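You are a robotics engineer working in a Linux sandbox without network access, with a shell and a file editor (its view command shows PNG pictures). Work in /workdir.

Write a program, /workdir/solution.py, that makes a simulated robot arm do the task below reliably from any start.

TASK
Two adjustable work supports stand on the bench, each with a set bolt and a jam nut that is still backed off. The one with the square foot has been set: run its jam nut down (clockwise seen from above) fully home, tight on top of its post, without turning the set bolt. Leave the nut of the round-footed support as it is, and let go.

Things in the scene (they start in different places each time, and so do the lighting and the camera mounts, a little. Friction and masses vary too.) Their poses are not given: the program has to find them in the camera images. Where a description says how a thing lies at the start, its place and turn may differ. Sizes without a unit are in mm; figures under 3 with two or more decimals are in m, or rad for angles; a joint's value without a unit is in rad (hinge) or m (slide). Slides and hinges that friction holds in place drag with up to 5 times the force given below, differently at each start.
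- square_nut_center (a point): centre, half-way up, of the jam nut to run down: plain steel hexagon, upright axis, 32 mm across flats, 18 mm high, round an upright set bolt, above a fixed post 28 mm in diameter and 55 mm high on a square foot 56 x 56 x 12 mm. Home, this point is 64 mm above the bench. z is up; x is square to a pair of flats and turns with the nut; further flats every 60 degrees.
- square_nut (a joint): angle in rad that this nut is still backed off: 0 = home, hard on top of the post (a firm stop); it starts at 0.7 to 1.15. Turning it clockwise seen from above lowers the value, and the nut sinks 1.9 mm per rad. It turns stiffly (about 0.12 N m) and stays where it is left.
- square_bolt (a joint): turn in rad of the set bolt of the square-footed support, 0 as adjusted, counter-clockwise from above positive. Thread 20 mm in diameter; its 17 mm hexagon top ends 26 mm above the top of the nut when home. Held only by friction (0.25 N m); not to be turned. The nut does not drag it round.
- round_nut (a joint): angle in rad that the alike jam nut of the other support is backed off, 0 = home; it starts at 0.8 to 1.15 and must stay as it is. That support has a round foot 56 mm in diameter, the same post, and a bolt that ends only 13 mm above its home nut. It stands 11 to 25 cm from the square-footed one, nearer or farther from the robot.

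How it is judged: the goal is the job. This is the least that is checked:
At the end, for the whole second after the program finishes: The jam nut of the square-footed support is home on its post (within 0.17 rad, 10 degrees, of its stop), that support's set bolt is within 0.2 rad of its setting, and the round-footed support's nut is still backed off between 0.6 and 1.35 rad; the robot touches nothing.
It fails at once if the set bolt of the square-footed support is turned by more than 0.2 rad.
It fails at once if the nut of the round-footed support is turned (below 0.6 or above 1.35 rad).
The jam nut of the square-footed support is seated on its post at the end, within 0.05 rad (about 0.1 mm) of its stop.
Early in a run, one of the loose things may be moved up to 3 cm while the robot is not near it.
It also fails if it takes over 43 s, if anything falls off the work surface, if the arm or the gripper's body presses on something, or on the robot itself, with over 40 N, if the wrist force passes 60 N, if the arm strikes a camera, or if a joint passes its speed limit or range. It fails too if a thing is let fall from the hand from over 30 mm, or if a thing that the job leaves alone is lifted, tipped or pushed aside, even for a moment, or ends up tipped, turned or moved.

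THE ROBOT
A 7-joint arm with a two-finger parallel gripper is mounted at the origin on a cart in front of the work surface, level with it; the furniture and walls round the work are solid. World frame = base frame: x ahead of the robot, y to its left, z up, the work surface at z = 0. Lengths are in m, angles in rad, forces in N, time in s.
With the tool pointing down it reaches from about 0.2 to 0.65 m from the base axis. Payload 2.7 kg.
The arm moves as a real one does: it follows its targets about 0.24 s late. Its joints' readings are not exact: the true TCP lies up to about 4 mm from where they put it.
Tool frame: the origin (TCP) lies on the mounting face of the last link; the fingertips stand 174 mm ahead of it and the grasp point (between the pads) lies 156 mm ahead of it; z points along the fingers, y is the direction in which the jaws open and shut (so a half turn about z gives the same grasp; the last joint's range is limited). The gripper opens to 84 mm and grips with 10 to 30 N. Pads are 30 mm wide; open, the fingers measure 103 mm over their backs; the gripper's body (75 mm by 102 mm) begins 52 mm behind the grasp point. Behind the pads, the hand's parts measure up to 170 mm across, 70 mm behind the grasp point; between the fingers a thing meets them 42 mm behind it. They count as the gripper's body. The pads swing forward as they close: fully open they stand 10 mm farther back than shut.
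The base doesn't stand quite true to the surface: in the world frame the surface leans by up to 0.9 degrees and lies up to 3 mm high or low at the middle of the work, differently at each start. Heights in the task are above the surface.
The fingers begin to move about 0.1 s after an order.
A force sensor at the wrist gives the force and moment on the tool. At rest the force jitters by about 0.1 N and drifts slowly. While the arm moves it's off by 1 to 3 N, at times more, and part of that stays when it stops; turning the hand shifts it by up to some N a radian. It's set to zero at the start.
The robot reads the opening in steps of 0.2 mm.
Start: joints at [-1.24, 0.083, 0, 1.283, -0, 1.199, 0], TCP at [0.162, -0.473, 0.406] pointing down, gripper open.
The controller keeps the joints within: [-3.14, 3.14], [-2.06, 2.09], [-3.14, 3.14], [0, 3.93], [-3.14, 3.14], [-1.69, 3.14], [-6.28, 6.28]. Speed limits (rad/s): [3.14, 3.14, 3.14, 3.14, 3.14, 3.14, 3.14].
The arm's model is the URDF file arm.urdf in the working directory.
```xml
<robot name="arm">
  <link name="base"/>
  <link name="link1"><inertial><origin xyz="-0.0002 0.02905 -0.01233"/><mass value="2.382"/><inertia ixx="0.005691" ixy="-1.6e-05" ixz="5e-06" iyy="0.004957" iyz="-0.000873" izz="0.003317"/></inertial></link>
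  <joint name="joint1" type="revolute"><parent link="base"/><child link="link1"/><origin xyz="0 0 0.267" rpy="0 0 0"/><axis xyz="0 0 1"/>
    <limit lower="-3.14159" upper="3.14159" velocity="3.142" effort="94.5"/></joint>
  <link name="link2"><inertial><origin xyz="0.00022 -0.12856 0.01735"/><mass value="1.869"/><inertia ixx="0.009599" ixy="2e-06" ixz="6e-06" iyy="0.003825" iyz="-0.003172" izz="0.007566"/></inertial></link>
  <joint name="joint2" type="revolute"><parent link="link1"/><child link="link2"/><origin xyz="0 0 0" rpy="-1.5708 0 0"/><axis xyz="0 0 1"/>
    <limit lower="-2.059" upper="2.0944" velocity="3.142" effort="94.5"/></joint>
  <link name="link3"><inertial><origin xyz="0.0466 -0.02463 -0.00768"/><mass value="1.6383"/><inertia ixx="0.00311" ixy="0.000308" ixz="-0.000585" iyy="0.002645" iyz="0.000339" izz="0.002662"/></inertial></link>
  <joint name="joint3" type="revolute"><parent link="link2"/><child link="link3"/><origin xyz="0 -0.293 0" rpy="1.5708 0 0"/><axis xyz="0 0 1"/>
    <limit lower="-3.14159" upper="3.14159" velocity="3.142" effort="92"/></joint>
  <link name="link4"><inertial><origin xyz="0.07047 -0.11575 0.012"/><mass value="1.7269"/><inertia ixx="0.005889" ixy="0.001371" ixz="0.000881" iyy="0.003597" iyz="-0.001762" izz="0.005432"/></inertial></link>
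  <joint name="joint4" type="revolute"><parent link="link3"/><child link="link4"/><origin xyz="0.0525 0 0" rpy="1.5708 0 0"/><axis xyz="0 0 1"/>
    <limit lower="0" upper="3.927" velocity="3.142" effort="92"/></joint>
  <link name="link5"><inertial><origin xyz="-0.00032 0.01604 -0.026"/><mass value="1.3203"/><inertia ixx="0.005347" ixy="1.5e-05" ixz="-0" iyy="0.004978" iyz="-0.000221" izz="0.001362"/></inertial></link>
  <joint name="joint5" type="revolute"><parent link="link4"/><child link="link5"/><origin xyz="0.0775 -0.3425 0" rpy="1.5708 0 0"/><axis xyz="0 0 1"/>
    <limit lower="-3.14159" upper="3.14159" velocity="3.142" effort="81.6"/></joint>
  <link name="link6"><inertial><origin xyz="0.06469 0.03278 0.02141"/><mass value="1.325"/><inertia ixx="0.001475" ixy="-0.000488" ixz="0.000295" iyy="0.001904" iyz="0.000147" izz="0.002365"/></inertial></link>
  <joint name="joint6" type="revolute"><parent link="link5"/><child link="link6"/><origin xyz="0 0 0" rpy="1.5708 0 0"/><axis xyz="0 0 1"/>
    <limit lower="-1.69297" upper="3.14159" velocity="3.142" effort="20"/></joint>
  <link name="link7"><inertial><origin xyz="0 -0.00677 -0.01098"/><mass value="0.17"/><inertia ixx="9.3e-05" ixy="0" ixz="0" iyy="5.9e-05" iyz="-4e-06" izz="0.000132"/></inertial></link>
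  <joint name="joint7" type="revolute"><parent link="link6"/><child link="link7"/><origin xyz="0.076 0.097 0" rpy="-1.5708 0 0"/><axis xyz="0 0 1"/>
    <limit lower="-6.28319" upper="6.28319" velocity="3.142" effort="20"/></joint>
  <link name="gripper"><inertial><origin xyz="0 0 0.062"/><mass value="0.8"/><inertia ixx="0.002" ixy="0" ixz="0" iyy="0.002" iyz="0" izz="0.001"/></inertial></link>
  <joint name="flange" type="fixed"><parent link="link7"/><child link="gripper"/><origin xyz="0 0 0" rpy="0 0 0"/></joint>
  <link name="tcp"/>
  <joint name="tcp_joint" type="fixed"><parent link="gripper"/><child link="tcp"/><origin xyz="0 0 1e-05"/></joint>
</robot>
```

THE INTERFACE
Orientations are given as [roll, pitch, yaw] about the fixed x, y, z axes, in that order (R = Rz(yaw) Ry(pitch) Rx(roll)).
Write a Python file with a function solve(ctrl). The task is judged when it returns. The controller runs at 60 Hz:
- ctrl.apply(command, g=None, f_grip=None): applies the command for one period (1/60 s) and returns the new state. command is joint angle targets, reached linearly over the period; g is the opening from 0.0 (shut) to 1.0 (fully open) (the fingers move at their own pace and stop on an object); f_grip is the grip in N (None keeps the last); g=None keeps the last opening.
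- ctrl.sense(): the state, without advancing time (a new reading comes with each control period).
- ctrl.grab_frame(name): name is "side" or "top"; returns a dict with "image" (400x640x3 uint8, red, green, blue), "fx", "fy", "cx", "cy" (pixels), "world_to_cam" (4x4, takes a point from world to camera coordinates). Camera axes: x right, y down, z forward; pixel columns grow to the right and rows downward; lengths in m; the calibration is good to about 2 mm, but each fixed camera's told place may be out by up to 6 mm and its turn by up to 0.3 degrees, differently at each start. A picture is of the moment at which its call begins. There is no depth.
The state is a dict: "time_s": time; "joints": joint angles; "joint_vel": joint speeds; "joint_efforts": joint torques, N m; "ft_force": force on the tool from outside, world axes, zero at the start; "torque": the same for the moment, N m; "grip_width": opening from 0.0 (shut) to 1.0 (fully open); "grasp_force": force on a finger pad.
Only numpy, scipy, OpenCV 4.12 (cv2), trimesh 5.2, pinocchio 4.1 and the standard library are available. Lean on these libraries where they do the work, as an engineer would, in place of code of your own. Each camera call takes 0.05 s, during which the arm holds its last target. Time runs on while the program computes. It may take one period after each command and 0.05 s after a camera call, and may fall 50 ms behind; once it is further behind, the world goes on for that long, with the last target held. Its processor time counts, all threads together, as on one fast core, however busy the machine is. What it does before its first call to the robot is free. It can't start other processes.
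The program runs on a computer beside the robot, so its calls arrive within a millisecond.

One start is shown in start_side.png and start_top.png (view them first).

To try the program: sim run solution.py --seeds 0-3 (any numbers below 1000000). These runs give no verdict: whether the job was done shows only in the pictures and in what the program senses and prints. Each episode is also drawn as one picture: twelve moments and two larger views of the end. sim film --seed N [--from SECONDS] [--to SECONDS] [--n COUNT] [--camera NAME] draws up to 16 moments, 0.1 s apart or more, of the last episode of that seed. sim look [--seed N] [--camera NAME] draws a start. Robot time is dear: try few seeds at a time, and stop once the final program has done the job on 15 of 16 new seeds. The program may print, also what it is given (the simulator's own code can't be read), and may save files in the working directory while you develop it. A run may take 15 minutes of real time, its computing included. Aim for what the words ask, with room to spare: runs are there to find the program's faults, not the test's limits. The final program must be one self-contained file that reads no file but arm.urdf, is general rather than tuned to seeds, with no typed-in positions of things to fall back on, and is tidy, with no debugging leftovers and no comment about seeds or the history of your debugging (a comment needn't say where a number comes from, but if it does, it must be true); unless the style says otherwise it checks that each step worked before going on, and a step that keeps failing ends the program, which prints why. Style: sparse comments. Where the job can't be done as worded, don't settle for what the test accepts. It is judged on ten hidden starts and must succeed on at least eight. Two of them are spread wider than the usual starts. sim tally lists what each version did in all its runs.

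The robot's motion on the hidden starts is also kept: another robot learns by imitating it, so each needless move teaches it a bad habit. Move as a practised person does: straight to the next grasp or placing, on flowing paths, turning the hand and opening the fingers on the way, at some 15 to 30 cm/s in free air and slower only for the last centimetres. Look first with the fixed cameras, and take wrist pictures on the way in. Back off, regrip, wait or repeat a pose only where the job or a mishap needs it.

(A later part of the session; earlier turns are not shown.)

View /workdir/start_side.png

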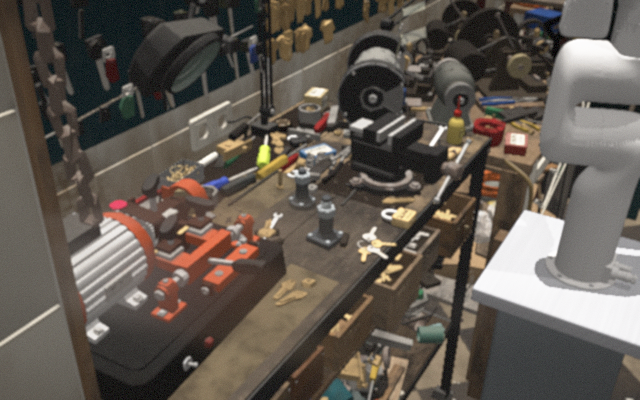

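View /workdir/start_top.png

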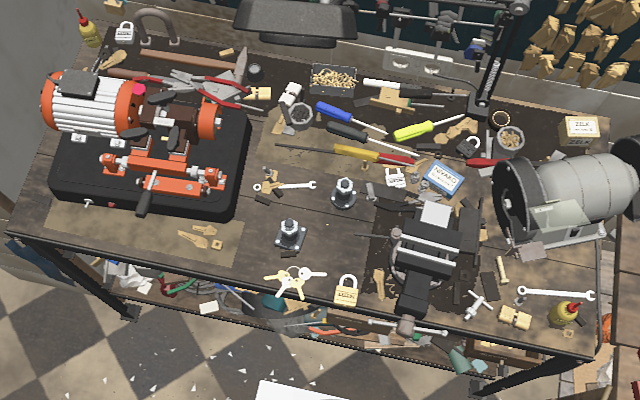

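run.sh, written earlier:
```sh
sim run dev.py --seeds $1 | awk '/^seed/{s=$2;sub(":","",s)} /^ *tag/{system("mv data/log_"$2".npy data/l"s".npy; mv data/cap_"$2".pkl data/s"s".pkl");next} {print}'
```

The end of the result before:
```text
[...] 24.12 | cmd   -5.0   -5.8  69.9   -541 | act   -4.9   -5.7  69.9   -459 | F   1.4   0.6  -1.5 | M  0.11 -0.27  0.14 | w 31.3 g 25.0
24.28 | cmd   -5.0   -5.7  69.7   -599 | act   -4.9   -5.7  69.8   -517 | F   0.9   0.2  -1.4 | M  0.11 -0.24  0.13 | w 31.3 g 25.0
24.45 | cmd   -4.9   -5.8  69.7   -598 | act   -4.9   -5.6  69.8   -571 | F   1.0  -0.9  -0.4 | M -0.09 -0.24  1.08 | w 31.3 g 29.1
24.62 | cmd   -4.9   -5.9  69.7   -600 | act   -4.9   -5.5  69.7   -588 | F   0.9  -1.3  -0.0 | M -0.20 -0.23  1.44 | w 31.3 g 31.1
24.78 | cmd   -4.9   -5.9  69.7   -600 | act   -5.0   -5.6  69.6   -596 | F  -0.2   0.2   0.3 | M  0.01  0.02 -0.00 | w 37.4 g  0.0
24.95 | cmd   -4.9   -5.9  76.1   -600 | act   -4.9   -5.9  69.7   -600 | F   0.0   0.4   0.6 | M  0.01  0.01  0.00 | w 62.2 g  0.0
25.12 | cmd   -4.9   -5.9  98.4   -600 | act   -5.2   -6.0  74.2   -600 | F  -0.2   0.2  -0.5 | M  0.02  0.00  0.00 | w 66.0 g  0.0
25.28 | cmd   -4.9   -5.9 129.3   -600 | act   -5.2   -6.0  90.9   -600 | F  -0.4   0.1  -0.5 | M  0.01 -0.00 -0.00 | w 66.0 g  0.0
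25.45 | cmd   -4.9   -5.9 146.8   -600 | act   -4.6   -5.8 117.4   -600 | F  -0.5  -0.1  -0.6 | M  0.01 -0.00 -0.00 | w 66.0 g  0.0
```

```bash
cd /workdir; python pl.py 18 18.5 8|head -20; echo; python pl.py 1 4.0 8 | head -14; sim film --seed 18 --from 17.3 --to 18.3 --n 4 --camera side
```

```text
18.52 | cmd    1.2   -9.5  72.1     40 | act    1.6  -10.5  73.6     37 | F  -9.5  -4.0  11.1 | M -0.79  1.66 -0.12 | w 33.2 g  5.5
18.65 | cmd    0.8   -9.7  72.3     40 | act    1.2  -10.8  73.5     38 | F  -8.9  -3.9   9.7 | M -0.74  1.51 -0.10 | w 32.3 g  5.2
18.78 | cmd    0.5  -10.0  72.5     40 | act    0.9  -11.0  73.6     38 | F  -7.3  -3.1   7.7 | M -0.60  1.17 -0.10 | w 31.8 g  9.4
18.92 | cmd    0.3  -10.2  72.7     38 | act    0.8  -11.0  73.8     38 | F  -5.7  -2.8   6.6 | M -0.44  0.87 -0.09 | w 31.3 g 25.1
19.05 | cmd    0.1  -10.4  72.7      9 | act    0.6  -11.0  73.7     37 | F  -3.8  -2.2   5.2 | M -0.34  0.56 -0.05 | w 31.3 g 24.8
19.18 | cmd   -0.1  -10.6  72.7    -55 | act    0.6  -11.0  73.7     23 | F  -2.1  -1.6   4.1 | M -0.27  0.23  0.37 | w 31.3 g 24.7
19.32 | cmd   -0.2  -10.8  72.6   -142 | act    0.5  -10.8  73.7    -16 | F  -0.6  -1.8   3.0 | M -0.23  0.03  1.11 | w 31.3 g 26.9
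19.45 | cmd   -0.2  -10.9  72.7    -67 | act    0.4  -10.4  73.8    -64 | F  -0.6  -1.6   3.5 | M -0.20  0.00  1.45 | w 31.3 g 37.2
19.58 | cmd   -0.2  -11.0  72.7    -67 | act    0.4  -10.4  73.8    -65 | F  -0.4  -1.3   2.8 | M -0.16 -0.07  1.45 | w 31.3 g 37.6
19.72 | cmd   -0.2  -11.0  73.4    -67 | act   -0.2  -10.9  73.1    -68 | F   0.2  -0.0   0.7 | M -0.01  0.01 -0.01 | w 47.2 g  0.0
19.85 | cmd   -0.2  -11.0  82.3    -67 | act   -0.3  -11.0  73.1    -67 | F  -0.1   0.2   0.0 | M -0.00  0.00 -0.00 | w 65.5 g  0.0
19.98 | cmd   -0.2  -11.0 101.5    -67 | act   -0.6  -11.0  77.1    -67 | F  -0.2   0.0  -0.2 | M -0.00  0.00 -0.00 | w 66.0 g  0.0
20.12 | cmd   -0.2  -11.0 126.9    -67 | act   -0.7  -11.0  89.3    -67 | F   0.1   0.1  -0.2 | M  0.00  0.00 -0.01 | w 66.0 g  0.0
20.25 | cmd   -0.2  -11.0 144.7    -67 | act   -0.3  -11.0 109.5    -67 | F  -0.0   0.3  -0.1 | M -0.01 -0.01 -0.01 | w 66.0 g  0.0
20.38 | cmd   -0.2  -11.0 152.4    -67 | act    0.2  -10.9 130.4    -67 | F   0.3   0.4   0.3 | M -0.01 -0.00 -0.01 | w 66.0 g  0.0

 4.02 | cmd    0.0    0.0  71.7      0 | act    0.0   -0.1  81.7     -0 | F  -0.2   0.2  -0.4 | M  0.01  0.00 -0.00 | w 66.0 g  0.0
 4.15 | cmd    0.0   -0.0  71.7      0 | act   -0.2   -0.1  75.1     -0 | F   0.3  -0.4   0.2 | M -0.01  0.00 -0.00 | w 66.0 g  0.0
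 4.28 | cmd    0.0   -0.0  71.7      0 | act   -0.2    0.0  72.6      0 | F   0.0  -0.1  -0.1 | M -0.01  0.00 -0.00 | w 63.0 g  0.0
 4.42 | cmd    0.0   -0.0  71.7      0 | act   -0.1    0.0  71.9      0 | F   0.1  -0.3   0.4 | M -0.00  0.01  0.00 | w 56.4 g  0.0
 4.55 | cmd    0.0   -0.0  71.7      0 | act   -0.0   -0.0  71.7     -0 | F  -0.1  -0.2   0.2 | M  0.00  0.00 -0.00 | w 49.8 g  0.0
 4.68 | cmd    0.0   -0.0  71.7      0 | act   -0.0   -0.0  71.7     -0 | F   0.7   0.1   0.5 | M  0.01 -0.10  0.00 | w 43.1 g  0.3
 4.82 | cmd    0.2   -0.0  71.7      0 | act    1.5    0.2  72.6      0 | F   9.2   0.5  -2.8 | M  0.06 -1.38  0.00 | w 36.6 g  4.3
 4.95 | cmd    0.7   -0.0  71.6      0 | act    2.8    0.3  73.1      0 | F  12.3   0.0  -3.8 | M  0.03 -1.88 -0.00 | w 32.1 g 11.4
 5.08 | cmd    1.3   -0.0  71.5      0 | act    2.9    0.3  73.0     -0 | F  10.5   0.5  -2.5 | M  0.01 -1.56 -0.02 | w 32.1 g 11.4
 5.22 | cmd    1.7   -0.0  71.5      0 | act    3.1    0.3  73.0     -0 | F   8.4   0.3  -0.7 | M -0.01 -1.16 -0.02 | w 32.1 g 11.5
 5.35 | cmd    2.1    0.0  71.5      0 | act    3.4    0.2  73.0     -0 | F   6.6   0.2   0.6 | M -0.04 -0.82 -0.05 | w 32.1 g 11.6
 5.48 | cmd    2.4    0.0  71.5     -6 | act    3.5    0.2  73.1     -0 | F   4.4   0.7   3.5 | M -0.05 -0.36 -0.08 | w 31.2 g 32.5
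 5.62 | cmd    2.6    0.0  71.5    -43 | act    3.6    0.2  73.1     -3 | F   3.2   0.4   3.8 | M -0.06 -0.14  0.00 | w 31.2 g 32.2
 5.75 | cmd    2.8    0.0  71.4   -116 | act    3.8    0.2  73.1    -23 | F   3.7   0.6   3.1 | M -0.10 -0.21  0.16 | w 31.2 g 31.4
picture: /workdir/pics/part_0_18.png
```

View /workdir/pics/part_0_18.png

```bash
cd /workdir; python - <<'E'
import pickle,cv2,vis,numpy as np
f=pickle.load(open('data/s0.pkl','rb'))[0];a,b=[vis.View(f[n],n) for n in("top","side")]
for n,p,q in[("yellow R end",(772,308),(547,345)),("red R end",(842,316),(566,338)),("file tip",(560,294),(432,440)),("blue L",(638,213),(385,407))]:
    X=cv2.triangulatePoints(a.P,b.P,np.array(p)/2,np.array(q)/2).ravel();X=X[:3]/X[3];print(n,X.round(3),a.project(X)*2,b.project(X)*2)
L=np.load('data/l18.npy');m=(L[:,0]>17.6)&(L[:,0]<17.9);print(L[m].mean(0)[:17].round(4))
E
```

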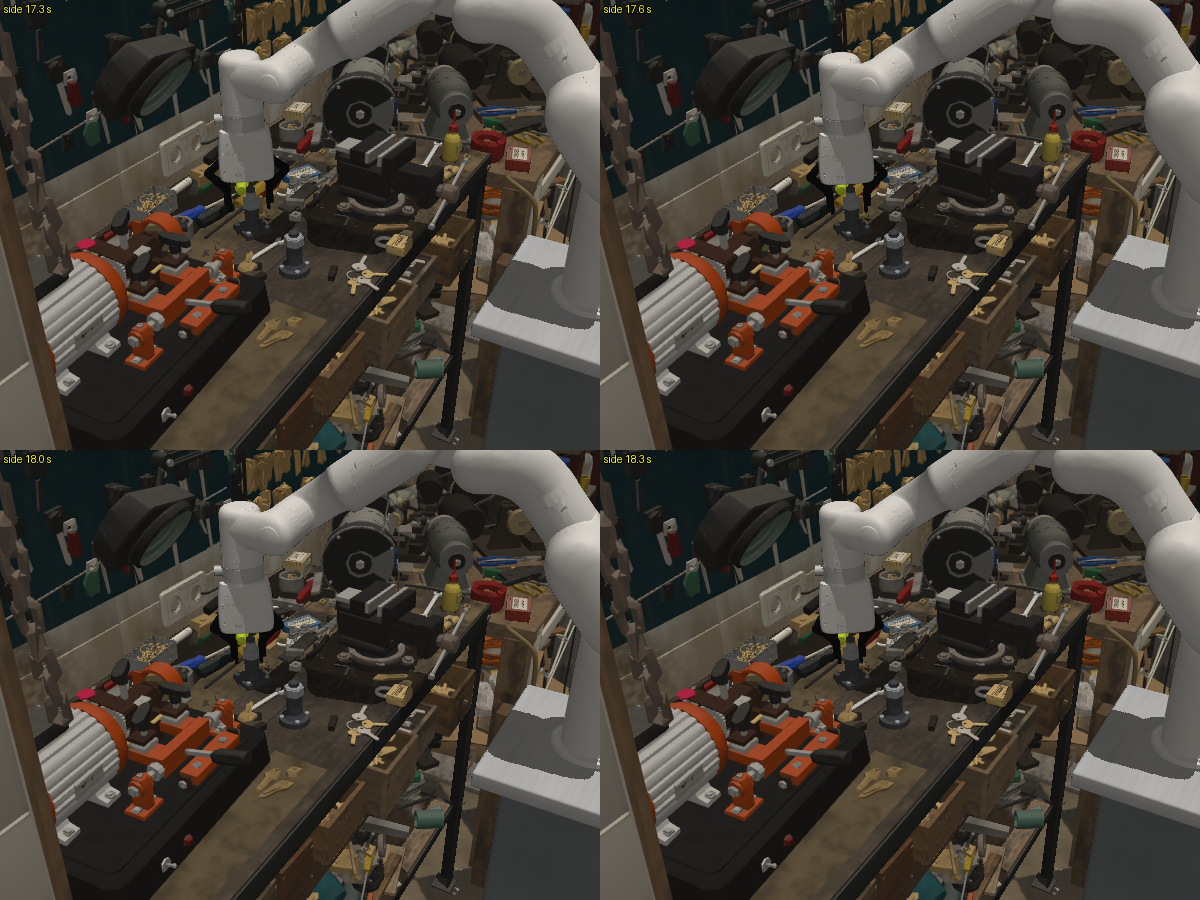

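```text
yellow R end [0.643 0.015 0.054] [773.15884756 313.91066863] [541.91380133 342.66254156]
red R end [ 0.664 -0.061  0.023] [842.61249587 319.18716269] [563.33602616 336.809211  ]
file tip [0.63  0.24  0.051] [560.57758989 296.59184908] [429.47144283 438.77468861]
blue L [0.75  0.175 0.025] [639.41536822 218.81153824] [379.58058242 404.19450096]
[17.75    0.6184  0.107   0.071  -0.9423  0.6195  0.1076  0.0726 -0.9419
  2.2059  1.5256  3.2823  0.292  -0.4022 -0.0403  0.0501  1.4169]
```

```bash
cd /workdir; python - <<'E'
s=open('solution.py').read()
for a,b in [("0.005], yaw)  # a little high, to keep the palm off the bolt","0.009], yaw)  # fingertips level with the nut's underside"),
("NUT_FLATS + 0.003 and","NUT_FLATS + 0.006 and"),("settle on the flats of the nut","settle on the nut"),
("arm.opening() > NUT_FLATS + 0.006","arm.opening() > NUT_FLATS + 0.008"),
("class Failure(Exception):\n    pass\n","class Failure(Exception):\n    pass\n\n\nclass Slip(Failure):\n    pass\n"),
('''def run_down(arm):
    """Turn clockwise until the nut stands firm against its post; returns the angle turned."""''','''def run_down(arm, track):
    """Turn clockwise until the nut stands firm against its post, adding the hand's poses to track."""'''),
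('''        yaw = arm.pose()[3]
''','''        track.append(arm.pose())
        yaw = track[-1][3]
'''),
("            return start - yaw\n","            return\n"),
('''> 1.5 or abs(arm.opening() - NUT_FLATS) > 0.004:
            raise Failure(''','''> 1.8 or arm.opening() < NUT_FLATS - 0.003:
            raise Slip('''),
('Failure("the nut met no firm','Slip("the nut met no firm'),("int(9 / DT)","int(7 / DT)"),
("def solve(ctrl):",'''def recentre(arm, track):
    """Bring the open hand onto the axis it has been circling, and back by one flat."""
    x, y, _, yaw = np.transpose(track)
    axis = np.linalg.lstsq(np.column_stack([np.ones_like(yaw), np.exp(1j * yaw)]), x + 1j * y, rcond=None)[0][0]
    start = arm.target
    goal = np.array([axis.real, axis.imag, start[2] - 0.003, start[3] + SIXTH])
    if np.ptp(yaw) < 0.4 or np.linalg.norm(goal[:2] - start[:2]) > 0.025:
        raise Failure("the fingers lost the nut")
    for t in np.arange(0, 1.3, DT):
        arm.step(start + (goal - start) * np.sin(min(t, 1) * np.pi / 2) ** 2, CLEAR_OPENING)


def seat_nut(arm):
    """Grip and turn, with one regrip after a slip; returns how far the hand turned."""
    turned = 0.0
    for last_try in (False, True):
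        grip_nut(arm)
        track = []
        try:
            run_down(arm, track)
            return turned + track[0][3] - track[-1][3]
        except Slip as slip:
            if last_try:
                raise
            print(f"Regripping: {slip}")
        turned, arm.target = track[0][3] - track[-1][3], arm.pose()
        let_go(arm)
        recentre(arm, track)


def solve(ctrl):'''),
('''                grip_nut(arm)
                turned = run_down(arm)
''','''                turned = seat_nut(arm)
''')]:
    assert a in s,a
    s=s.replace(a,b)
open('solution.py','w').write(s)
E
cat > inj.sh <<'F'
cat solution.py logw.py > dev.py; cat >> dev.py <<E
_loc=locate_nut
def locate_nut(v):
    c,y=_loc(v)
    return (c+np.array($2)*1e-3,y+np.radians($3))
E
bash run.sh $1
F
bash inj.sh 18 "[-3,9,1]" 15; bash inj.sh 4 "[0,0,7]" 0;  bash inj.sh 2 "[0,0,0]" -27; python pl.py 18 7.5 15;python pl.py 2 7.5 15
```

```text
seed 18: ran (14.49 s, 0.34 s of it while the program computed)
  peaks (forces smoothed over 0.04 s; joint_speed as a share of its limit): {'wrist_N': 22.04, 'joint_speed': 0.49}
  printed:
    Regripping: the fingers slipped on the nut
    Nut seated after 1.26 rad
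seed 18 drawn, picture: /workdir/pics/film_29_18.png
1 run
seed 4: ran (9.84 s, 0.36 s of it while the program computed)
  peaks (forces smoothed over 0.04 s; joint_speed as a share of its limit): {'wrist_N': 7.03, 'joint_speed': 0.28}
  printed:
    Nut seated after 1.04 rad
seed 4 drawn, picture: /workdir/pics/film_30_4.png
1 run
seed 2: ran (11.5 s, 0.33 s of it while the program computed)
  peaks (forces smoothed over 0.04 s; joint_speed as a share of its limit): {'wrist_N': 20.16, 'joint_speed': 0.25}
  printed:
    Nut seated after 1.08 rad
seed 2 drawn, picture: /workdir/pics/film_31_2.png
1 run
 7.51 | cmd    0.1   -1.4  75.1   -736 | act    2.1   -0.5  76.9   -622 | F  19.9   3.8  -8.9 | M  0.78 -3.32  0.48 | w 32.0 g 24.5
 7.76 | cmd    2.2   -1.1  74.6   -824 | act    4.1   -0.6  76.6   -736 | F  18.6   2.7  -7.4 | M  0.58 -3.11  0.44 | w 32.0 g 24.7
 8.01 | cmd    4.4   -0.9  74.2   -911 | act    5.9   -0.8  76.4   -828 | F  15.6   1.5  -5.0 | M  0.40 -2.54  0.56 | w 32.0 g 24.0
 8.26 | cmd    6.6   -0.8  73.9   -999 | act    7.9   -0.1  76.4   -915 | F  13.7   2.8  -3.0 | M  0.54 -2.30  0.61 | w 31.2 g 24.2
 8.51 | cmd    8.8   -0.7  73.6  -1086 | act    9.9    0.6  76.3  -1001 | F  12.2   2.8  -2.1 | M  0.57 -2.02  0.69 | w 31.0 g 24.6
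 8.76 | cmd   11.0   -0.5  73.4  -1174 | act   11.8    1.2  76.2  -1088 | F   9.9   3.7   0.0 | M  0.57 -1.66  0.72 | w 30.8 g 25.3
 9.01 | cmd   13.9    1.6  76.4  -1164 | act   14.2    1.5  76.4  -1177 | F  11.7   3.9   0.6 | M  0.65 -1.87  0.14 | w 28.8 g 22.3
 9.26 | cmd   13.8    1.4  76.4  -1153 | act   13.4    1.2  75.7  -1177 | F   0.5   0.1   0.4 | M  0.01 -0.01 -0.00 | w 53.9 g  0.0
 9.51 | cmd   12.1   -2.0  75.8   -926 | act   13.5    0.9  76.2  -1121 | F   0.3   0.3   0.1 | M  0.01 -0.00 -0.01 | w 66.0 g  0.0
 9.76 | cmd    9.1   -7.9  74.6   -532 | act   11.7   -2.6  75.6   -877 | F  -0.3   0.1   0.9 | M  0.00  0.00  0.00 | w 66.0 g  0.0
10.01 | cmd    6.6  -12.9  73.7   -202 | act    8.9   -8.3  74.5   -508 | F   0.8   0.2   0.4 | M  0.01  0.00  0.01 | w 66.0 g  0.0
10.26 | cmd    6.0  -14.2  73.4   -117 | act    6.7  -12.8  73.7   -218 | F   0.1  -0.2  -0.0 | M -0.01 -0.00  0.00 | w 66.0 g  0.0
10.51 | cmd    6.0  -14.2  73.4   -117 | act    6.1  -14.1  73.5   -130 | F   0.2   0.2  -0.1 | M -0.00  0.01  0.00 | w 66.0 g  0.0
10.76 | cmd    6.0  -14.2  73.4   -117 | act    6.0  -14.2  73.4   -119 | F   0.1   0.2  -0.1 | M  0.00  0.00 -0.00 | w 57.2 g  0.0
11.01 | cmd    6.0  -14.1  73.4   -117 | act    6.0  -14.1  73.4   -117 | F   0.1   0.0  -0.0 | M  0.01  0.00 -0.00 | w 44.7 g  0.0
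11.26 | cmd    5.6  -14.3  73.6   -117 | act    4.7  -15.1  74.0   -118 | F -11.2  -2.8   7.8 | M -0.50  1.89  0.05 | w 33.9 g  9.3
11.51 | cmd    4.9  -14.6  73.9   -117 | act    4.5  -15.2  74.1   -118 | F  -8.4  -2.6   6.1 | M -0.42  1.37  0.05 | w 33.9 g  9.5
11.76 | cmd    4.4  -14.8  74.0   -126 | act    4.2  -15.3  74.2   -117 | F  -5.9  -2.0   3.7 | M -0.31  0.88  0.16 | w 32.9 g 29.2
12.01 | cmd    4.0  -15.1  74.0   -234 | act    4.0  -15.3  74.3   -140 | F  -3.4  -1.7   2.5 | M -0.25  0.40  0.62 | w 32.9 g 31.5
12.26 | cmd    3.8  -15.5  73.9   -216 | act    3.9  -15.2  74.3   -213 | F  -1.5  -2.7   1.5 | M -0.36  0.09  1.79 | w 32.9 g 41.8
12.51 | cmd    3.8  -15.5  75.2   -216 | act    3.7  -15.5  73.9   -217 | F   0.1   0.2   0.3 | M  0.00  0.01 -0.01 | w 51.4 g  0.0
12.76 | cmd    3.8  -15.5 102.7   -216 | act    3.4  -15.5  78.3   -217 | F   0.1  -0.2  -0.9 | M -0.00  0.00 -0.01 | w 66.0 g  0.0
13.01 | cmd    3.8  -15.5 144.3   -216 | act    3.6  -15.5 108.0   -216 | F  -0.4  -0.6   0.4 | M  0.00 -0.00 -0.01 | w 66.0 g  0.0
 7.52 | cmd   -5.2   -2.4  74.9   -591 | act   -4.8   -2.3  75.0   -441 | F   5.1   0.8  -5.6 | M  0.17 -1.00  0.17 | w 35.5 g 25.2
 7.77 | cmd   -4.8   -2.5  74.5   -715 | act   -4.4   -2.5  74.7   -597 | F   4.9   0.8  -5.3 | M  0.14 -1.06  0.17 | w 35.5 g 25.2
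 8.02 | cmd   -4.3   -2.6  74.2   -806 | act   -3.9   -2.6  74.4   -717 | F   4.6   0.3  -3.5 | M  0.10 -0.90  0.15 | w 35.5 g 25.4
 8.27 | cmd   -3.8   -2.8  73.9   -893 | act   -3.5   -2.7  74.2   -811 | F   3.5   0.5  -2.7 | M  0.07 -0.69  0.15 | w 35.5 g 25.5
 8.52 | cmd   -3.3   -3.0  73.6   -981 | act   -3.1   -2.8  74.0   -899 | F   3.0  -0.3  -1.4 | M  0.05 -0.50  0.15 | w 35.5 g 25.6
 8.77 | cmd   -2.9   -3.2  73.4  -1068 | act   -2.8   -3.0  73.8   -986 | F   2.0  -0.2  -1.0 | M  0.06 -0.32  0.13 | w 35.5 g 25.7
 9.02 | cmd   -2.6   -3.4  73.3  -1080 | act   -2.4   -3.0  73.8  -1055 | F   1.6  -1.1   0.4 | M -0.11 -0.26  1.11 | w 35.5 g 26.1
 9.27 | cmd   -2.3   -3.7  73.3  -1105 | act   -2.1   -2.9  73.8  -1078 | F   1.5  -0.7   0.6 | M -0.05 -0.22  1.01 | w 35.5 g 26.1
 9.52 | cmd   -2.3   -3.7  74.6  -1108 | act   -2.3   -3.5  73.3  -1103 | F  -0.2  -0.4   0.4 | M  0.02 -0.00 -0.00 | w 51.4 g  0.0
 9.77 | cmd   -2.3   -3.7 102.0  -1108 | act   -2.6   -3.8  77.8  -1108 | F   0.3  -0.3  -0.7 | M  0.01 -0.01  0.00 | w 66.0 g  0.0
10.02 | cmd   -2.3   -3.7 143.6  -1108 | act   -2.3   -3.7 107.4  -1108 | F  -0.4   0.3   0.5 | M  0.02 -0.01  0.01 | w 66.0 g  0.0
```

```bash
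cd /workdir; sed -n '1,30p;140,420p' solution.py; sim run solution.py --seeds 100-107 | grep -v drawn
```

```text
"""Run the jam nut of the square-footed work support down onto its post."""
from collections import deque, namedtuple
from itertools import permutations, product

import cv2
import numpy as np
import pinocchio as pin
from scipy.interpolate import BPoly, CubicHermiteSpline
from scipy.ndimage import maximum_filter

cv2.setNumThreads(1)

NUT_FLATS = 0.032
NUT_Z = 0.066  # centre of a backed-off nut
LEAD = 0.0019  # m per rad
BOLT_TOP = {"square": 0.099, "round": 0.086}
SIXTH = np.pi / 3


class Failure(Exception):
    pass


class Slip(Failure):
    pass


# ---------------------------------------------------------------- vision

STEEL_TOP, STEEL_SIDE, DARK_TOP, DARK_SIDE = (255 * np.eye(4)).tolist()
            points = grid[i:i + n, j:j + n]
            middle = points[0, 0] + [tile / 2, tile / 2, 0]
            for view, slack, weight in ((top, 0, 1.0), (side, 8, 0.6)):
                shift = np.rint(view.project(points) - view.project(middle)).astype(int)
                reach = int(np.abs(shift).max()) + slack
                best = maximum_filter(view.correlate(parts, middle * [1, 1, 0], reach), 2 * slack + 1)
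                score[k, i:i + n, j:j + n] += weight * best[shift[..., 1] + reach, shift[..., 0] + reach]
    score = score.max(0)
    places = []
    for _ in range(count):
        places.append(grid.reshape(-1, 3)[score.argmax()])
        score[np.linalg.norm(grid - places[-1], axis=2) < 0.025] = -np.inf
    return np.array(places) * [1, 1, 0]


def rate(top, side, kind, base):
    """Score of a support of this kind for each shift of the side view, with its top shift and foot yaw."""
    models = {yaw: support_model(kind, yaw) for yaw in np.arange(9) * np.pi / 18}
    (score, shift), yaw = max(((peak(top.correlate(parts, base, 3)), yaw) for yaw, parts in models.items()),
                              key=lambda trial: trial[0][0])
    return Rating((score + side.correlate(models[yaw], base, 12)) / 2, shift, yaw)


def measure_nut(views, base, foot_yaw, shifts):
    """Centre of the nut and the direction square to a pair of its flats."""
    def settle(nut_yaw, shifts):
        parts = support_model("square", foot_yaw, nut_yaw)
        for _ in range(3):
            shifts = [view.fit(parts, base, shift)[1] for view, shift in zip(views, shifts)]
        return shifts

    shifts = settle(None, shifts)
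    yaws = np.arange(12) * SIXTH / 12
    misfit = np.array([[view.fit(support_model("square", foot_yaw, yaw), base, shift)[0]
                        for view, shift in zip(views, shifts)] for yaw in yaws])
    yaw = np.angle(-np.exp(6j * yaws) @ misfit.sum(1)) / 6
    shifts = settle(yaw, shifts)

    # The known height of the nut counts for more than either camera's ray.
    rows = [2.0 * np.array([0, 0, 1, -NUT_Z])]
    for view, shift in zip(views, shifts):
        uv = view.project(base + [0, 0, NUT_Z]) + shift
        planes = view.P[:2] - np.outer(uv, view.P[2])
        rows.extend(planes / np.linalg.norm(planes[:, :3], axis=1, keepdims=True))
    rows = np.array(rows)
    return np.linalg.lstsq(rows[:, :3], -rows[:, 3], rcond=None)[0], yaw


def locate_nut(views):
    places = find_candidates(*views)
    square, round_ = ([rate(*views, kind, place) for place in places] for kind in BOLT_TOP)
    # The cameras disagree by nearly the same shift at both supports.
    pairs = {(i, j): peak(square[i].scores + maximum_filter(round_[j].scores, 5))
             for i, j in permutations(range(len(places)), 2) if 0.08 < np.linalg.norm(places[i] - places[j]) < 0.32}
    if not pairs:
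        raise Failure("cannot find the two supports")
    i, j = max(pairs, key=lambda pair: pairs[pair][0])
    score, side_shift = pairs[i, j]
    rival = max(pairs[pair][0] for pair in pairs if pair[0] != i)
    if score < 1.05 or score - rival < 0.03:
        raise Failure("cannot tell which support has the square foot")
    return measure_nut(views, places[i], square[i].foot_yaw, (square[i].top_shift, side_shift))


# ---------------------------------------------------------------- motion

DT = 1 / 60
GRASP_AHEAD = 0.156
MAX_OPENING = 0.084
CLEAR_OPENING = 0.066
GRIP_OPENING = 0.024  # still wider than the bolt
SEATED_TORQUE = 1.0  # N m, well above the stiffest free running
MODEL = pin.buildModelFromUrdf("arm.urdf")


class Arm:
    """Drives the hand, pointing down, by the pose [x, y, z, yaw] of its grasp point."""

    def __init__(self, ctrl):
        self.ctrl, self.data, self.tcp = ctrl, MODEL.createData(), MODEL.getFrameId("tcp")
        self.state = ctrl.sense()
        self.q = np.array(self.state["joints"])
        self.target = self.pose()
        self.readings, self.zero = deque([np.zeros(6)], maxlen=6), np.zeros(6)

    def pose(self):
        pin.framesForwardKinematics(MODEL, self.data, np.asarray(self.state["joints"]))
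        tool = self.data.oMf[self.tcp]
        return np.append(tool.act(np.array([0, 0, GRASP_AHEAD])), np.arctan2(tool.rotation[1, 0], tool.rotation[0, 0]))

    def step(self, target, opening=None, grip=None):
        self.target = np.array(target)
        rotation, position = pin.rpy.rpyToMatrix(np.pi, 0, target[3]), self.target[:3] + [0, 0, GRASP_AHEAD]
        for _ in range(3):
            J = pin.computeFrameJacobian(MODEL, self.data, self.q, self.tcp, pin.LOCAL_WORLD_ALIGNED)
            J[:, 2] = 0  # holding joint 3 keeps the elbow up and the shoulder away from its singularity
            tool = pin.updateFramePlacement(MODEL, self.data, self.tcp)
            error = np.append(position - tool.translation, pin.log3(rotation @ tool.rotation.T))
            self.q = self.q + J.T @ np.linalg.solve(J @ J.T + 1e-5 * np.eye(6), error)
        if np.linalg.norm(error) > 0.002:
            raise Failure("the nut is out of reach")
        self.state = self.ctrl.apply(self.q, None if opening is None else opening / MAX_OPENING, grip)
        self.readings.append(np.append(self.state["ft_force"], self.state["torque"]))

    def tare(self):
        self.zero = np.mean(self.readings, axis=0)

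    def wrench(self):
        return np.mean(list(self.readings)[-2:], axis=0) - self.zero

    def opening(self):
        return self.state["grip_width"] * MAX_OPENING


def follow(arm, path, limit, acceleration=0.6):
    """Move along the path from rest to rest, hand open, within the speed limit of each point."""
    ds = np.linalg.norm(np.diff(path[:, :3], axis=0), axis=1)
    s = np.append(0, np.cumsum(ds))
    limit = np.concatenate([[0], np.broadcast_to(limit, s.shape)[1:-1], [0]])
    speed = np.sqrt((limit ** 2 + 2 * acceleration * np.abs(s[:, None] - s)).min(1))
    t = np.append(0, np.cumsum(2 * ds / (speed[1:] + speed[:-1])))
    motion = CubicHermiteSpline(t, path, np.gradient(path, s, axis=0) * speed[:, None])
    allowed = np.linalg.norm(arm.wrench()[:3]) + 15
    for target in motion(np.linspace(0, t[-1], int(t[-1] / DT) + 2)[1:]):
        arm.step(target, CLEAR_OPENING)
        if np.linalg.norm(arm.wrench()[:3]) > allowed and path[-1, 2] < path[0, 2]:
            raise Failure("the hand met something on the way in")


def route(high, low):
    """Path across the things on the bench, turning on the way, then in a curve down over the bolt."""
    corner, leave = low + [0, 0, 0.145, 0], low + [0, 0, 0.06, 0]
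    back = np.append(high[:3] - corner[:3], 0)
    entry = corner + 0.11 * back / np.linalg.norm(back)
    across = np.linspace(high, entry, 100, endpoint=False)
    across[:, 3] = high[3] + (low[3] - high[3]) * np.sin(np.linspace(0, np.pi / 2, 100)) ** 2
    bend = BPoly(np.array([entry, corner, leave])[:, None], [0, 1])(np.linspace(0, 1, 40, endpoint=False))
    return np.vstack([across, bend, np.linspace(leave, low, 30)])


def reach_nut(arm, centre, flats_yaw):
    # Half-way through the turn the jaws lie along x, clear of the machines to either side.
    yaw = flats_yaw + np.pi / 2
    yaw += SIXTH * np.round((-np.pi / 2 + 0.5 - yaw) / SIXTH)
    grasp = np.append(centre + [0, 0, 0.009], yaw)  # fingertips level with the nut's underside
    path = route(arm.target, grasp)
    follow(arm, path, np.interp(path[:, 2] - grasp[2], [0.025, 0.13], [0.07, 0.28]))
    for _ in range(60):
        if np.linalg.norm(arm.pose()[:3] - grasp[:3]) < 0.006:
            return
        arm.step(grasp)
    raise Failure("the hand did not get down to the nut")


def give_way(arm):
    """One period's move that eases the force between the hand and the fixed support."""
    force = arm.wrench()[:3]
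    if np.linalg.norm(force) > 40:
        raise Failure("too much force on the support")
    R = pin.rpy.rpyToMatrix(0, 0, arm.q[0])
    return np.append(R @ (R.T @ force * [3e-4, 7e-4, 1.5e-4]), 0) * DT  # the arm is softest sideways


def grip_nut(arm):
    """Close lightly, letting the nut centre the hand."""
    arm.tare()
    opening = CLEAR_OPENING
    for _ in range(int(7 / DT)):
        push = np.linalg.norm(arm.wrench()[:2])
        opening = max(GRIP_OPENING, opening - np.interp(push, [2, 4, 14], [0.05, 0.02, 0]) * DT)
        arm.step(arm.target + give_way(arm), opening, 10)
        if arm.opening() < NUT_FLATS - 0.0025:
            raise Failure("the fingers missed the nut")
        if arm.opening() < NUT_FLATS + 0.006 and arm.state["grasp_force"] > 6 and push < 7:
            return
    raise Failure("the fingers did not settle on the nut")


def run_down(arm, track):
    """Turn clockwise until the nut stands firm against its post, adding the hand's poses to track."""
    start = arm.pose()[3]
    lever = np.zeros(3)  # from the bolt's axis to the hand's, learnt from how the hand has to give way
    torques, speed, stopped = [], 0.0, False
    for _ in range(int(7 / DT)):
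        track.append(arm.pose())
        yaw = track[-1][3]
        torques.append(arm.wrench()[5])
        if min(torques[-12:]) > SEATED_TORQUE:
            return
        if start - yaw > 1.8 or arm.opening() < NUT_FLATS - 0.003:
            raise Slip("the fingers slipped on the nut")
        resisting = start - yaw > 0.3 and torques[-1] > np.median(torques[-30:]) + 0.2
        if not stopped and (resisting or torques[-1] > SEATED_TORQUE):
            stopped, speed = True, 0.0
            arm.target[3] = max(arm.target[3], yaw - 0.05)  # the target runs ahead of the lagging arm
        if stopped:
            wanted = 0.1 if torques[-1] < 1.1 * SEATED_TORQUE else 0.0
        else:
            wanted = np.interp(start - arm.target[3], [0.55, 0.75], [0.65, 0.35])
        speed = min(wanted, speed + 2 * DT)
        turn, give = -speed * DT, give_way(arm)
        swing = turn * np.cross([0, 0, 1], lever)
        lever += swing + 2 * np.cross([0, 0, 1], give[:3])
        arm.step(arm.target + give + [*swing[:2], LEAD * turn, turn], GRIP_OPENING, 25)
    raise Slip("the nut met no firm stop")


def let_go(arm):
    for _ in range(60):
        arm.step(arm.target, CLEAR_OPENING)
        if arm.opening() > NUT_FLATS + 0.008:
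            return
    raise Failure("the fingers did not open")


def recentre(arm, track):
    """Bring the open hand onto the axis it has been circling, and back by one flat."""
    x, y, _, yaw = np.transpose(track)
    axis = np.linalg.lstsq(np.column_stack([np.ones_like(yaw), np.exp(1j * yaw)]), x + 1j * y, rcond=None)[0][0]
    start = arm.target
    goal = np.array([axis.real, axis.imag, start[2] - 0.003, start[3] + SIXTH])
    if np.ptp(yaw) < 0.4 or np.linalg.norm(goal[:2] - start[:2]) > 0.025:
        raise Failure("the fingers lost the nut")
    for t in np.arange(0, 1.3, DT):
        arm.step(start + (goal - start) * np.sin(min(t, 1) * np.pi / 2) ** 2, CLEAR_OPENING)


def seat_nut(arm):
    """Grip and turn, with one regrip after a slip; returns how far the hand turned."""
    turned = 0.0
    for last_try in (False, True):
        grip_nut(arm)
        track = []
        try:
            run_down(arm, track)
            return turned + track[0][3] - track[-1][3]
        except Slip as slip:
            if last_try:
                raise
            print(f"Regripping: {slip}")
        turned, arm.target = track[0][3] - track[-1][3], arm.pose()
        let_go(arm)
        recentre(arm, track)


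def solve(ctrl):
    arm = Arm(ctrl)
    lookout = arm.target
    try:
        for last_try in (False, True):
            centre, flats_yaw = locate_nut([View(ctrl.grab_frame(name), name) for name in ("top", "side")])
            mishap = None
            try:
                reach_nut(arm, centre, flats_yaw)
                turned = seat_nut(arm)
            except Failure as failure:
                mishap, arm.target = failure, arm.pose()
            let_go(arm)
            if mishap is None or last_try:
                break
            print(f"Looking again: {mishap}")
            follow(arm, route(lookout, arm.target)[::-1], 0.28)
        follow(arm, np.linspace(arm.target, arm.target + [0, 0, 0.08, 0], 30), 0.2)
        if mishap:
            raise mishap
        if turned < 0.5 and not last_try:
            raise Failure(f"the nut jammed after only {turned:.2f} rad")
        print(f"Nut seated after {turned:.2f} rad")
    except Failure as failure:
        print(f"Stopped: {failure}")
seed 100: ran (9.85 s, 0.37 s of it while the program computed)
  peaks (forces smoothed over 0.04 s; joint_speed as a share of its limit): {'wrist_N': 4.61, 'joint_speed': 0.24}
  printed:
    Nut seated after 0.87 rad
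seed 101: ran (9.77 s, 0.34 s of it while the program computed)
  peaks (forces smoothed over 0.04 s; joint_speed as a share of its limit): {'wrist_N': 3.55, 'joint_speed': 0.25}
  printed:
    Nut seated after 0.88 rad
seed 102: ran (9.86 s, 0.34 s of it while the program computed)
  peaks (forces smoothed over 0.04 s; joint_speed as a share of its limit): {'wrist_N': 10.25, 'joint_speed': 0.26}
  printed:
    Nut seated after 0.90 rad
seed 103: ran (9.97 s, 0.36 s of it while the program computed)
  peaks (forces smoothed over 0.04 s; joint_speed as a share of its limit): {'wrist_N': 15.99, 'joint_speed': 0.29}
  printed:
    Nut seated after 0.98 rad
seed 104: ran (10.3 s, 0.32 s of it while the program computed)
  peaks (forces smoothed over 0.04 s; joint_speed as a share of its limit): {'wrist_N': 10.22, 'joint_speed': 0.26}
  printed:
    Nut seated after 1.14 rad
seed 105: ran (9.77 s, 0.37 s of it while the program computed)
  peaks (forces smoothed over 0.04 s; joint_speed as a share of its limit): {'wrist_N': 9.42, 'joint_speed': 0.23}
  printed:
    Nut seated after 0.90 rad
seed 106: ran (9.4 s, 0.33 s of it while the program computed)
  peaks (forces smoothed over 0.04 s; joint_speed as a share of its limit): {'wrist_N': 4.68, 'joint_speed': 0.29}
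  printed:
    Nut seated after 0.85 rad
seed 107: ran (10.66 s, 0.34 s of it while the program computed)
  peaks (forces smoothed over 0.04 s; joint_speed as a share of its limit): {'wrist_N': 8.58, 'joint_speed': 0.23}
  printed:
    Nut seated after 1.15 rad
8 run
```

```bash
cd /workdir; sim run solution.py --seeds 108-115 | grep -v -e drawn -e printed:; python - <<'E'
import cv2,glob,numpy as np
T=[]
for s in range(100,116):
    f=glob.glob(f"pics/film_*_{s}.png")
    if not f: print("none",s);continue
    t=cv2.resize(cv2.imread(f[0])[790:980,810:1010],None,fx=2,fy=2,interpolation=cv2.INTER_CUBIC)
    t=(255*(t/255)**.65).astype(np.uint8);cv2.putText(t,str(s),(5,20),0,.7,(0,255,0),2);T.append(t)
while len(T)%4:T.append(T[0]*0)
cv2.imwrite("pics/z.png",np.vstack([np.hstack(T[i:i+4]) for i in range(0,len(T),4)]))
E
sim tally
```

View /workdir/pics/z.png

```text
seed 108: ran (9.75 s, 0.35 s of it while the program computed)
  peaks (forces smoothed over 0.04 s; joint_speed as a share of its limit): {'wrist_N': 9.39, 'joint_speed': 0.22}
    Nut seated after 1.04 rad
seed 109: ran (10.32 s, 0.37 s of it while the program computed)
  peaks (forces smoothed over 0.04 s; joint_speed as a share of its limit): {'wrist_N': 5.7, 'joint_speed': 0.22}
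    Nut seated after 1.22 rad
seed 110: ran (9.84 s, 0.36 s of it while the program computed)
  peaks (forces smoothed over 0.04 s; joint_speed as a share of its limit): {'wrist_N': 5.23, 'joint_speed': 0.22}
    Nut seated after 0.99 rad
seed 111: ran (10.32 s, 0.33 s of it while the program computed)
  peaks (forces smoothed over 0.04 s; joint_speed as a share of its limit): {'wrist_N': 7.4, 'joint_speed': 0.24}
    Nut seated after 0.95 rad
seed 112: ran (10.23 s, 0.35 s of it while the program computed)
  peaks (forces smoothed over 0.04 s; joint_speed as a share of its limit): {'wrist_N': 9.01, 'joint_speed': 0.27}
    Nut seated after 1.10 rad
seed 113: ran (10.91 s, 0.33 s of it while the program computed)
  peaks (forces smoothed over 0.04 s; joint_speed as a share of its limit): {'wrist_N': 17.27, 'joint_speed': 0.24}
    Nut seated after 1.08 rad
seed 114: ran (9.12 s, 0.33 s of it while the program computed)
  peaks (forces smoothed over 0.04 s; joint_speed as a share of its limit): {'wrist_N': 4.85, 'joint_speed': 0.21}
    Nut seated after 0.82 rad
seed 115: ran (9.46 s, 0.31 s of it while the program computed)
  peaks (forces smoothed over 0.04 s; joint_speed as a share of its limit): {'wrist_N': 6.28, 'joint_speed': 0.23}
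    Nut seated after 0.96 rad
8 run
version 1, cap.py: 4 runs, on seeds 0-3; peak wrist force 0 N, highest fall 0 mm, largest shift of a thing to be left alone 0 mm
version 2, cap.py: 16 runs, on seeds 4-19; peak wrist force 0 N, highest fall 0 mm, largest shift of a thing to be left alone 0 mm
version 3, dev.py: 1 runs, on seeds 0; peak wrist force 6 N, highest fall 0 mm, largest shift of a thing to be left alone 0 mm
version 4, dev.py: 3 runs, on seeds 1,6,11; peak wrist force 19 N, highest fall 0 mm, largest shift of a thing to be left alone 0 mm
version 5, dev.py: 1 runs, on seeds 15; peak wrist force 9 N, highest fall 0 mm, largest shift of a thing to be left alone 0 mm
version 6, dev.py: 1 runs, on seeds 18; peak wrist force 22 N, highest fall 0 mm, largest shift of a thing to be left alone 0 mm
version 7, dev.py: 1 runs, on seeds 4; peak wrist force 7 N, highest fall 0 mm, largest shift of a thing to be left alone 0 mm
version 8, dev.py: 1 runs, on seeds 2; peak wrist force 20 N, highest fall 0 mm, largest shift of a thing to be left alone 0 mm
version 9, dev.py: 1 runs, on seeds 18; peak wrist force 22 N, highest fall 0 mm, largest shift of a thing to be left alone 0 mm
version 10, dev.py: 1 runs, on seeds 4; peak wrist force 7 N, highest fall 0 mm, largest shift of a thing to be left alone 0 mm
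version 11, dev.py: 1 runs, on seeds 2; peak wrist force 20 N, highest fall 0 mm, largest shift of a thing to be left alone 0 mm
version 12, solution.py as it stands: 16 runs, on seeds 100-115; peak wrist force 17 N, highest fall 0 mm, largest shift of a thing to be left alone 0 mm
```

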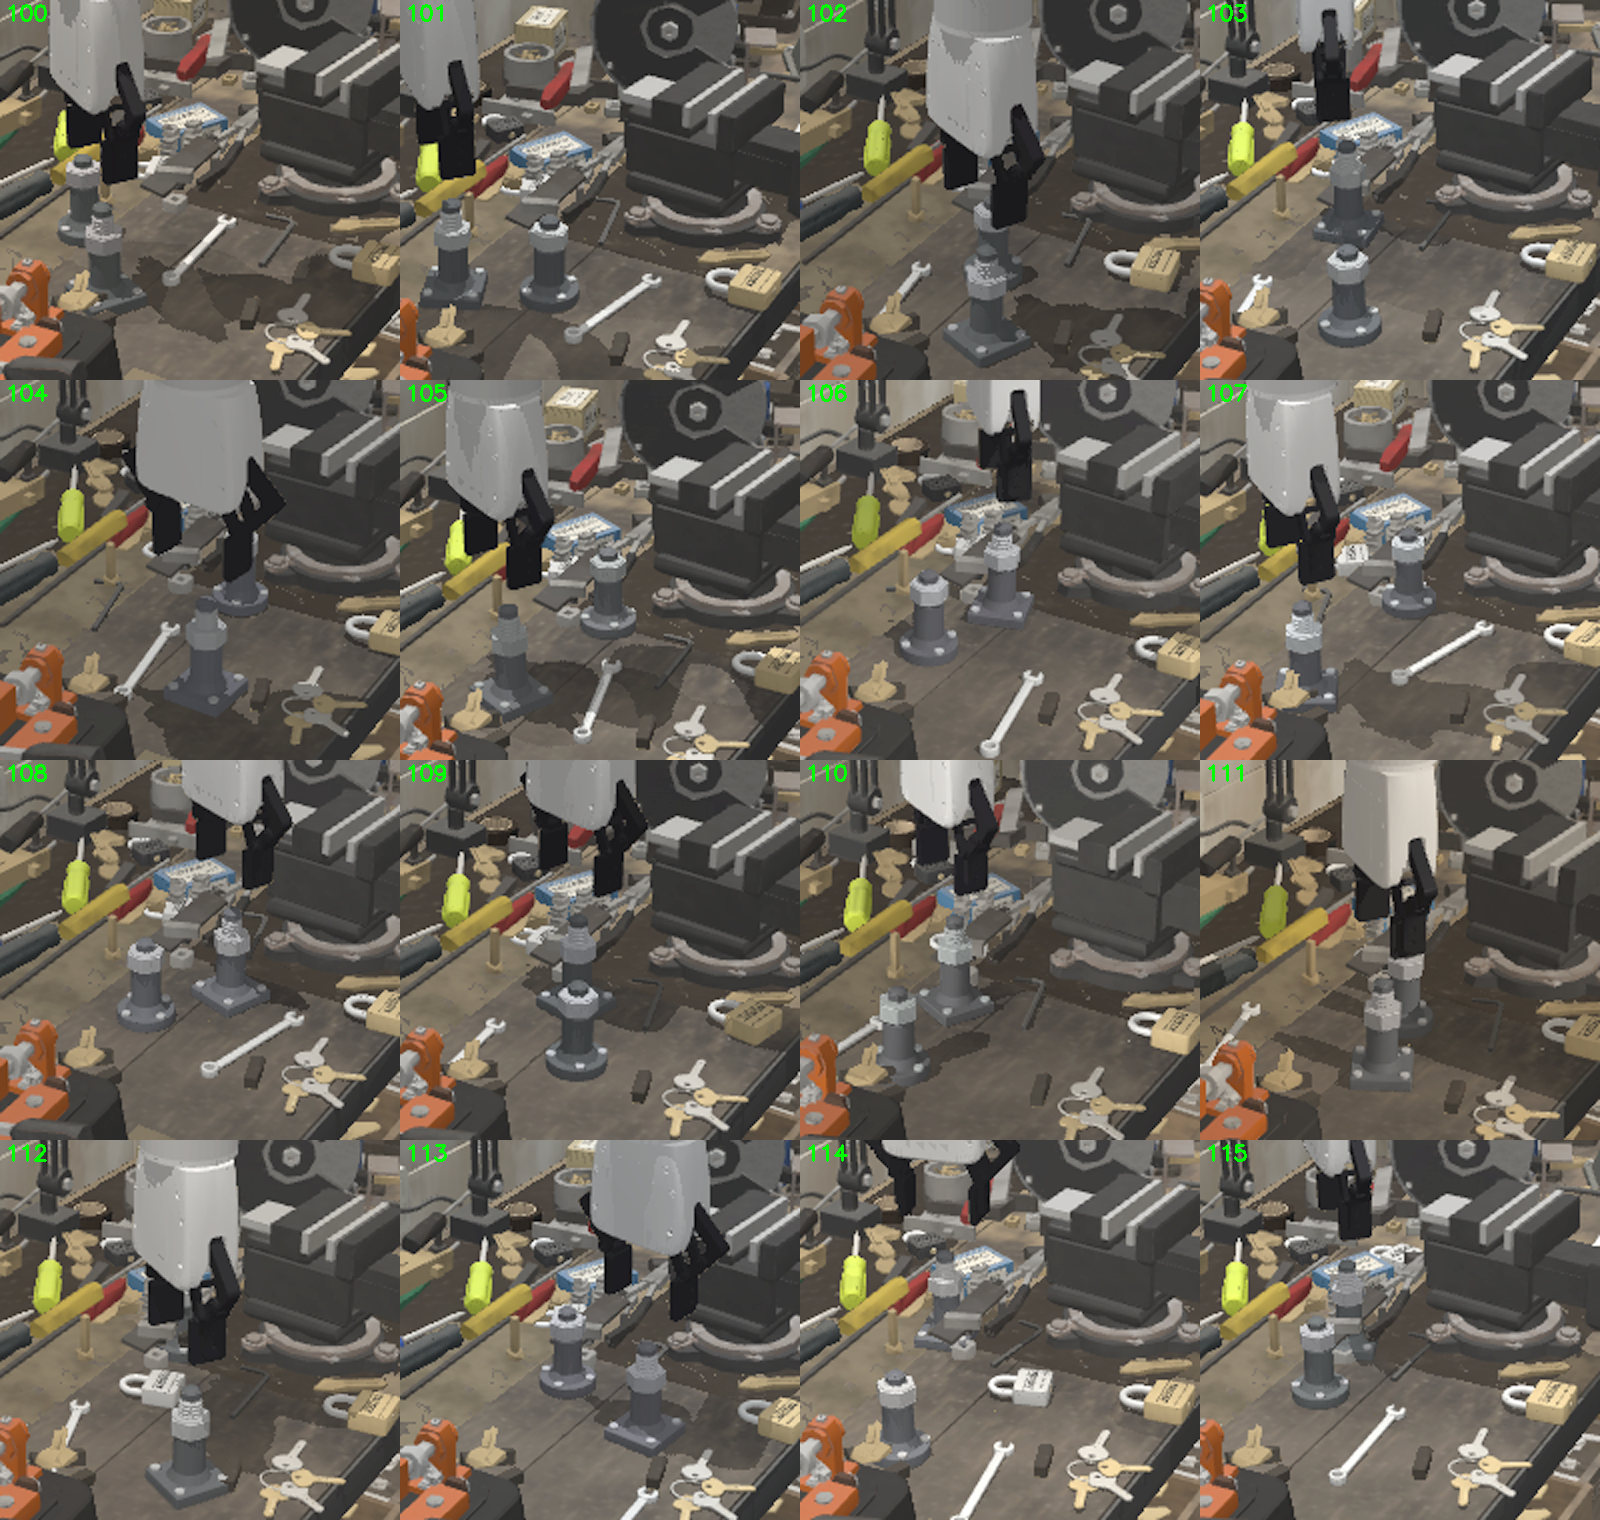

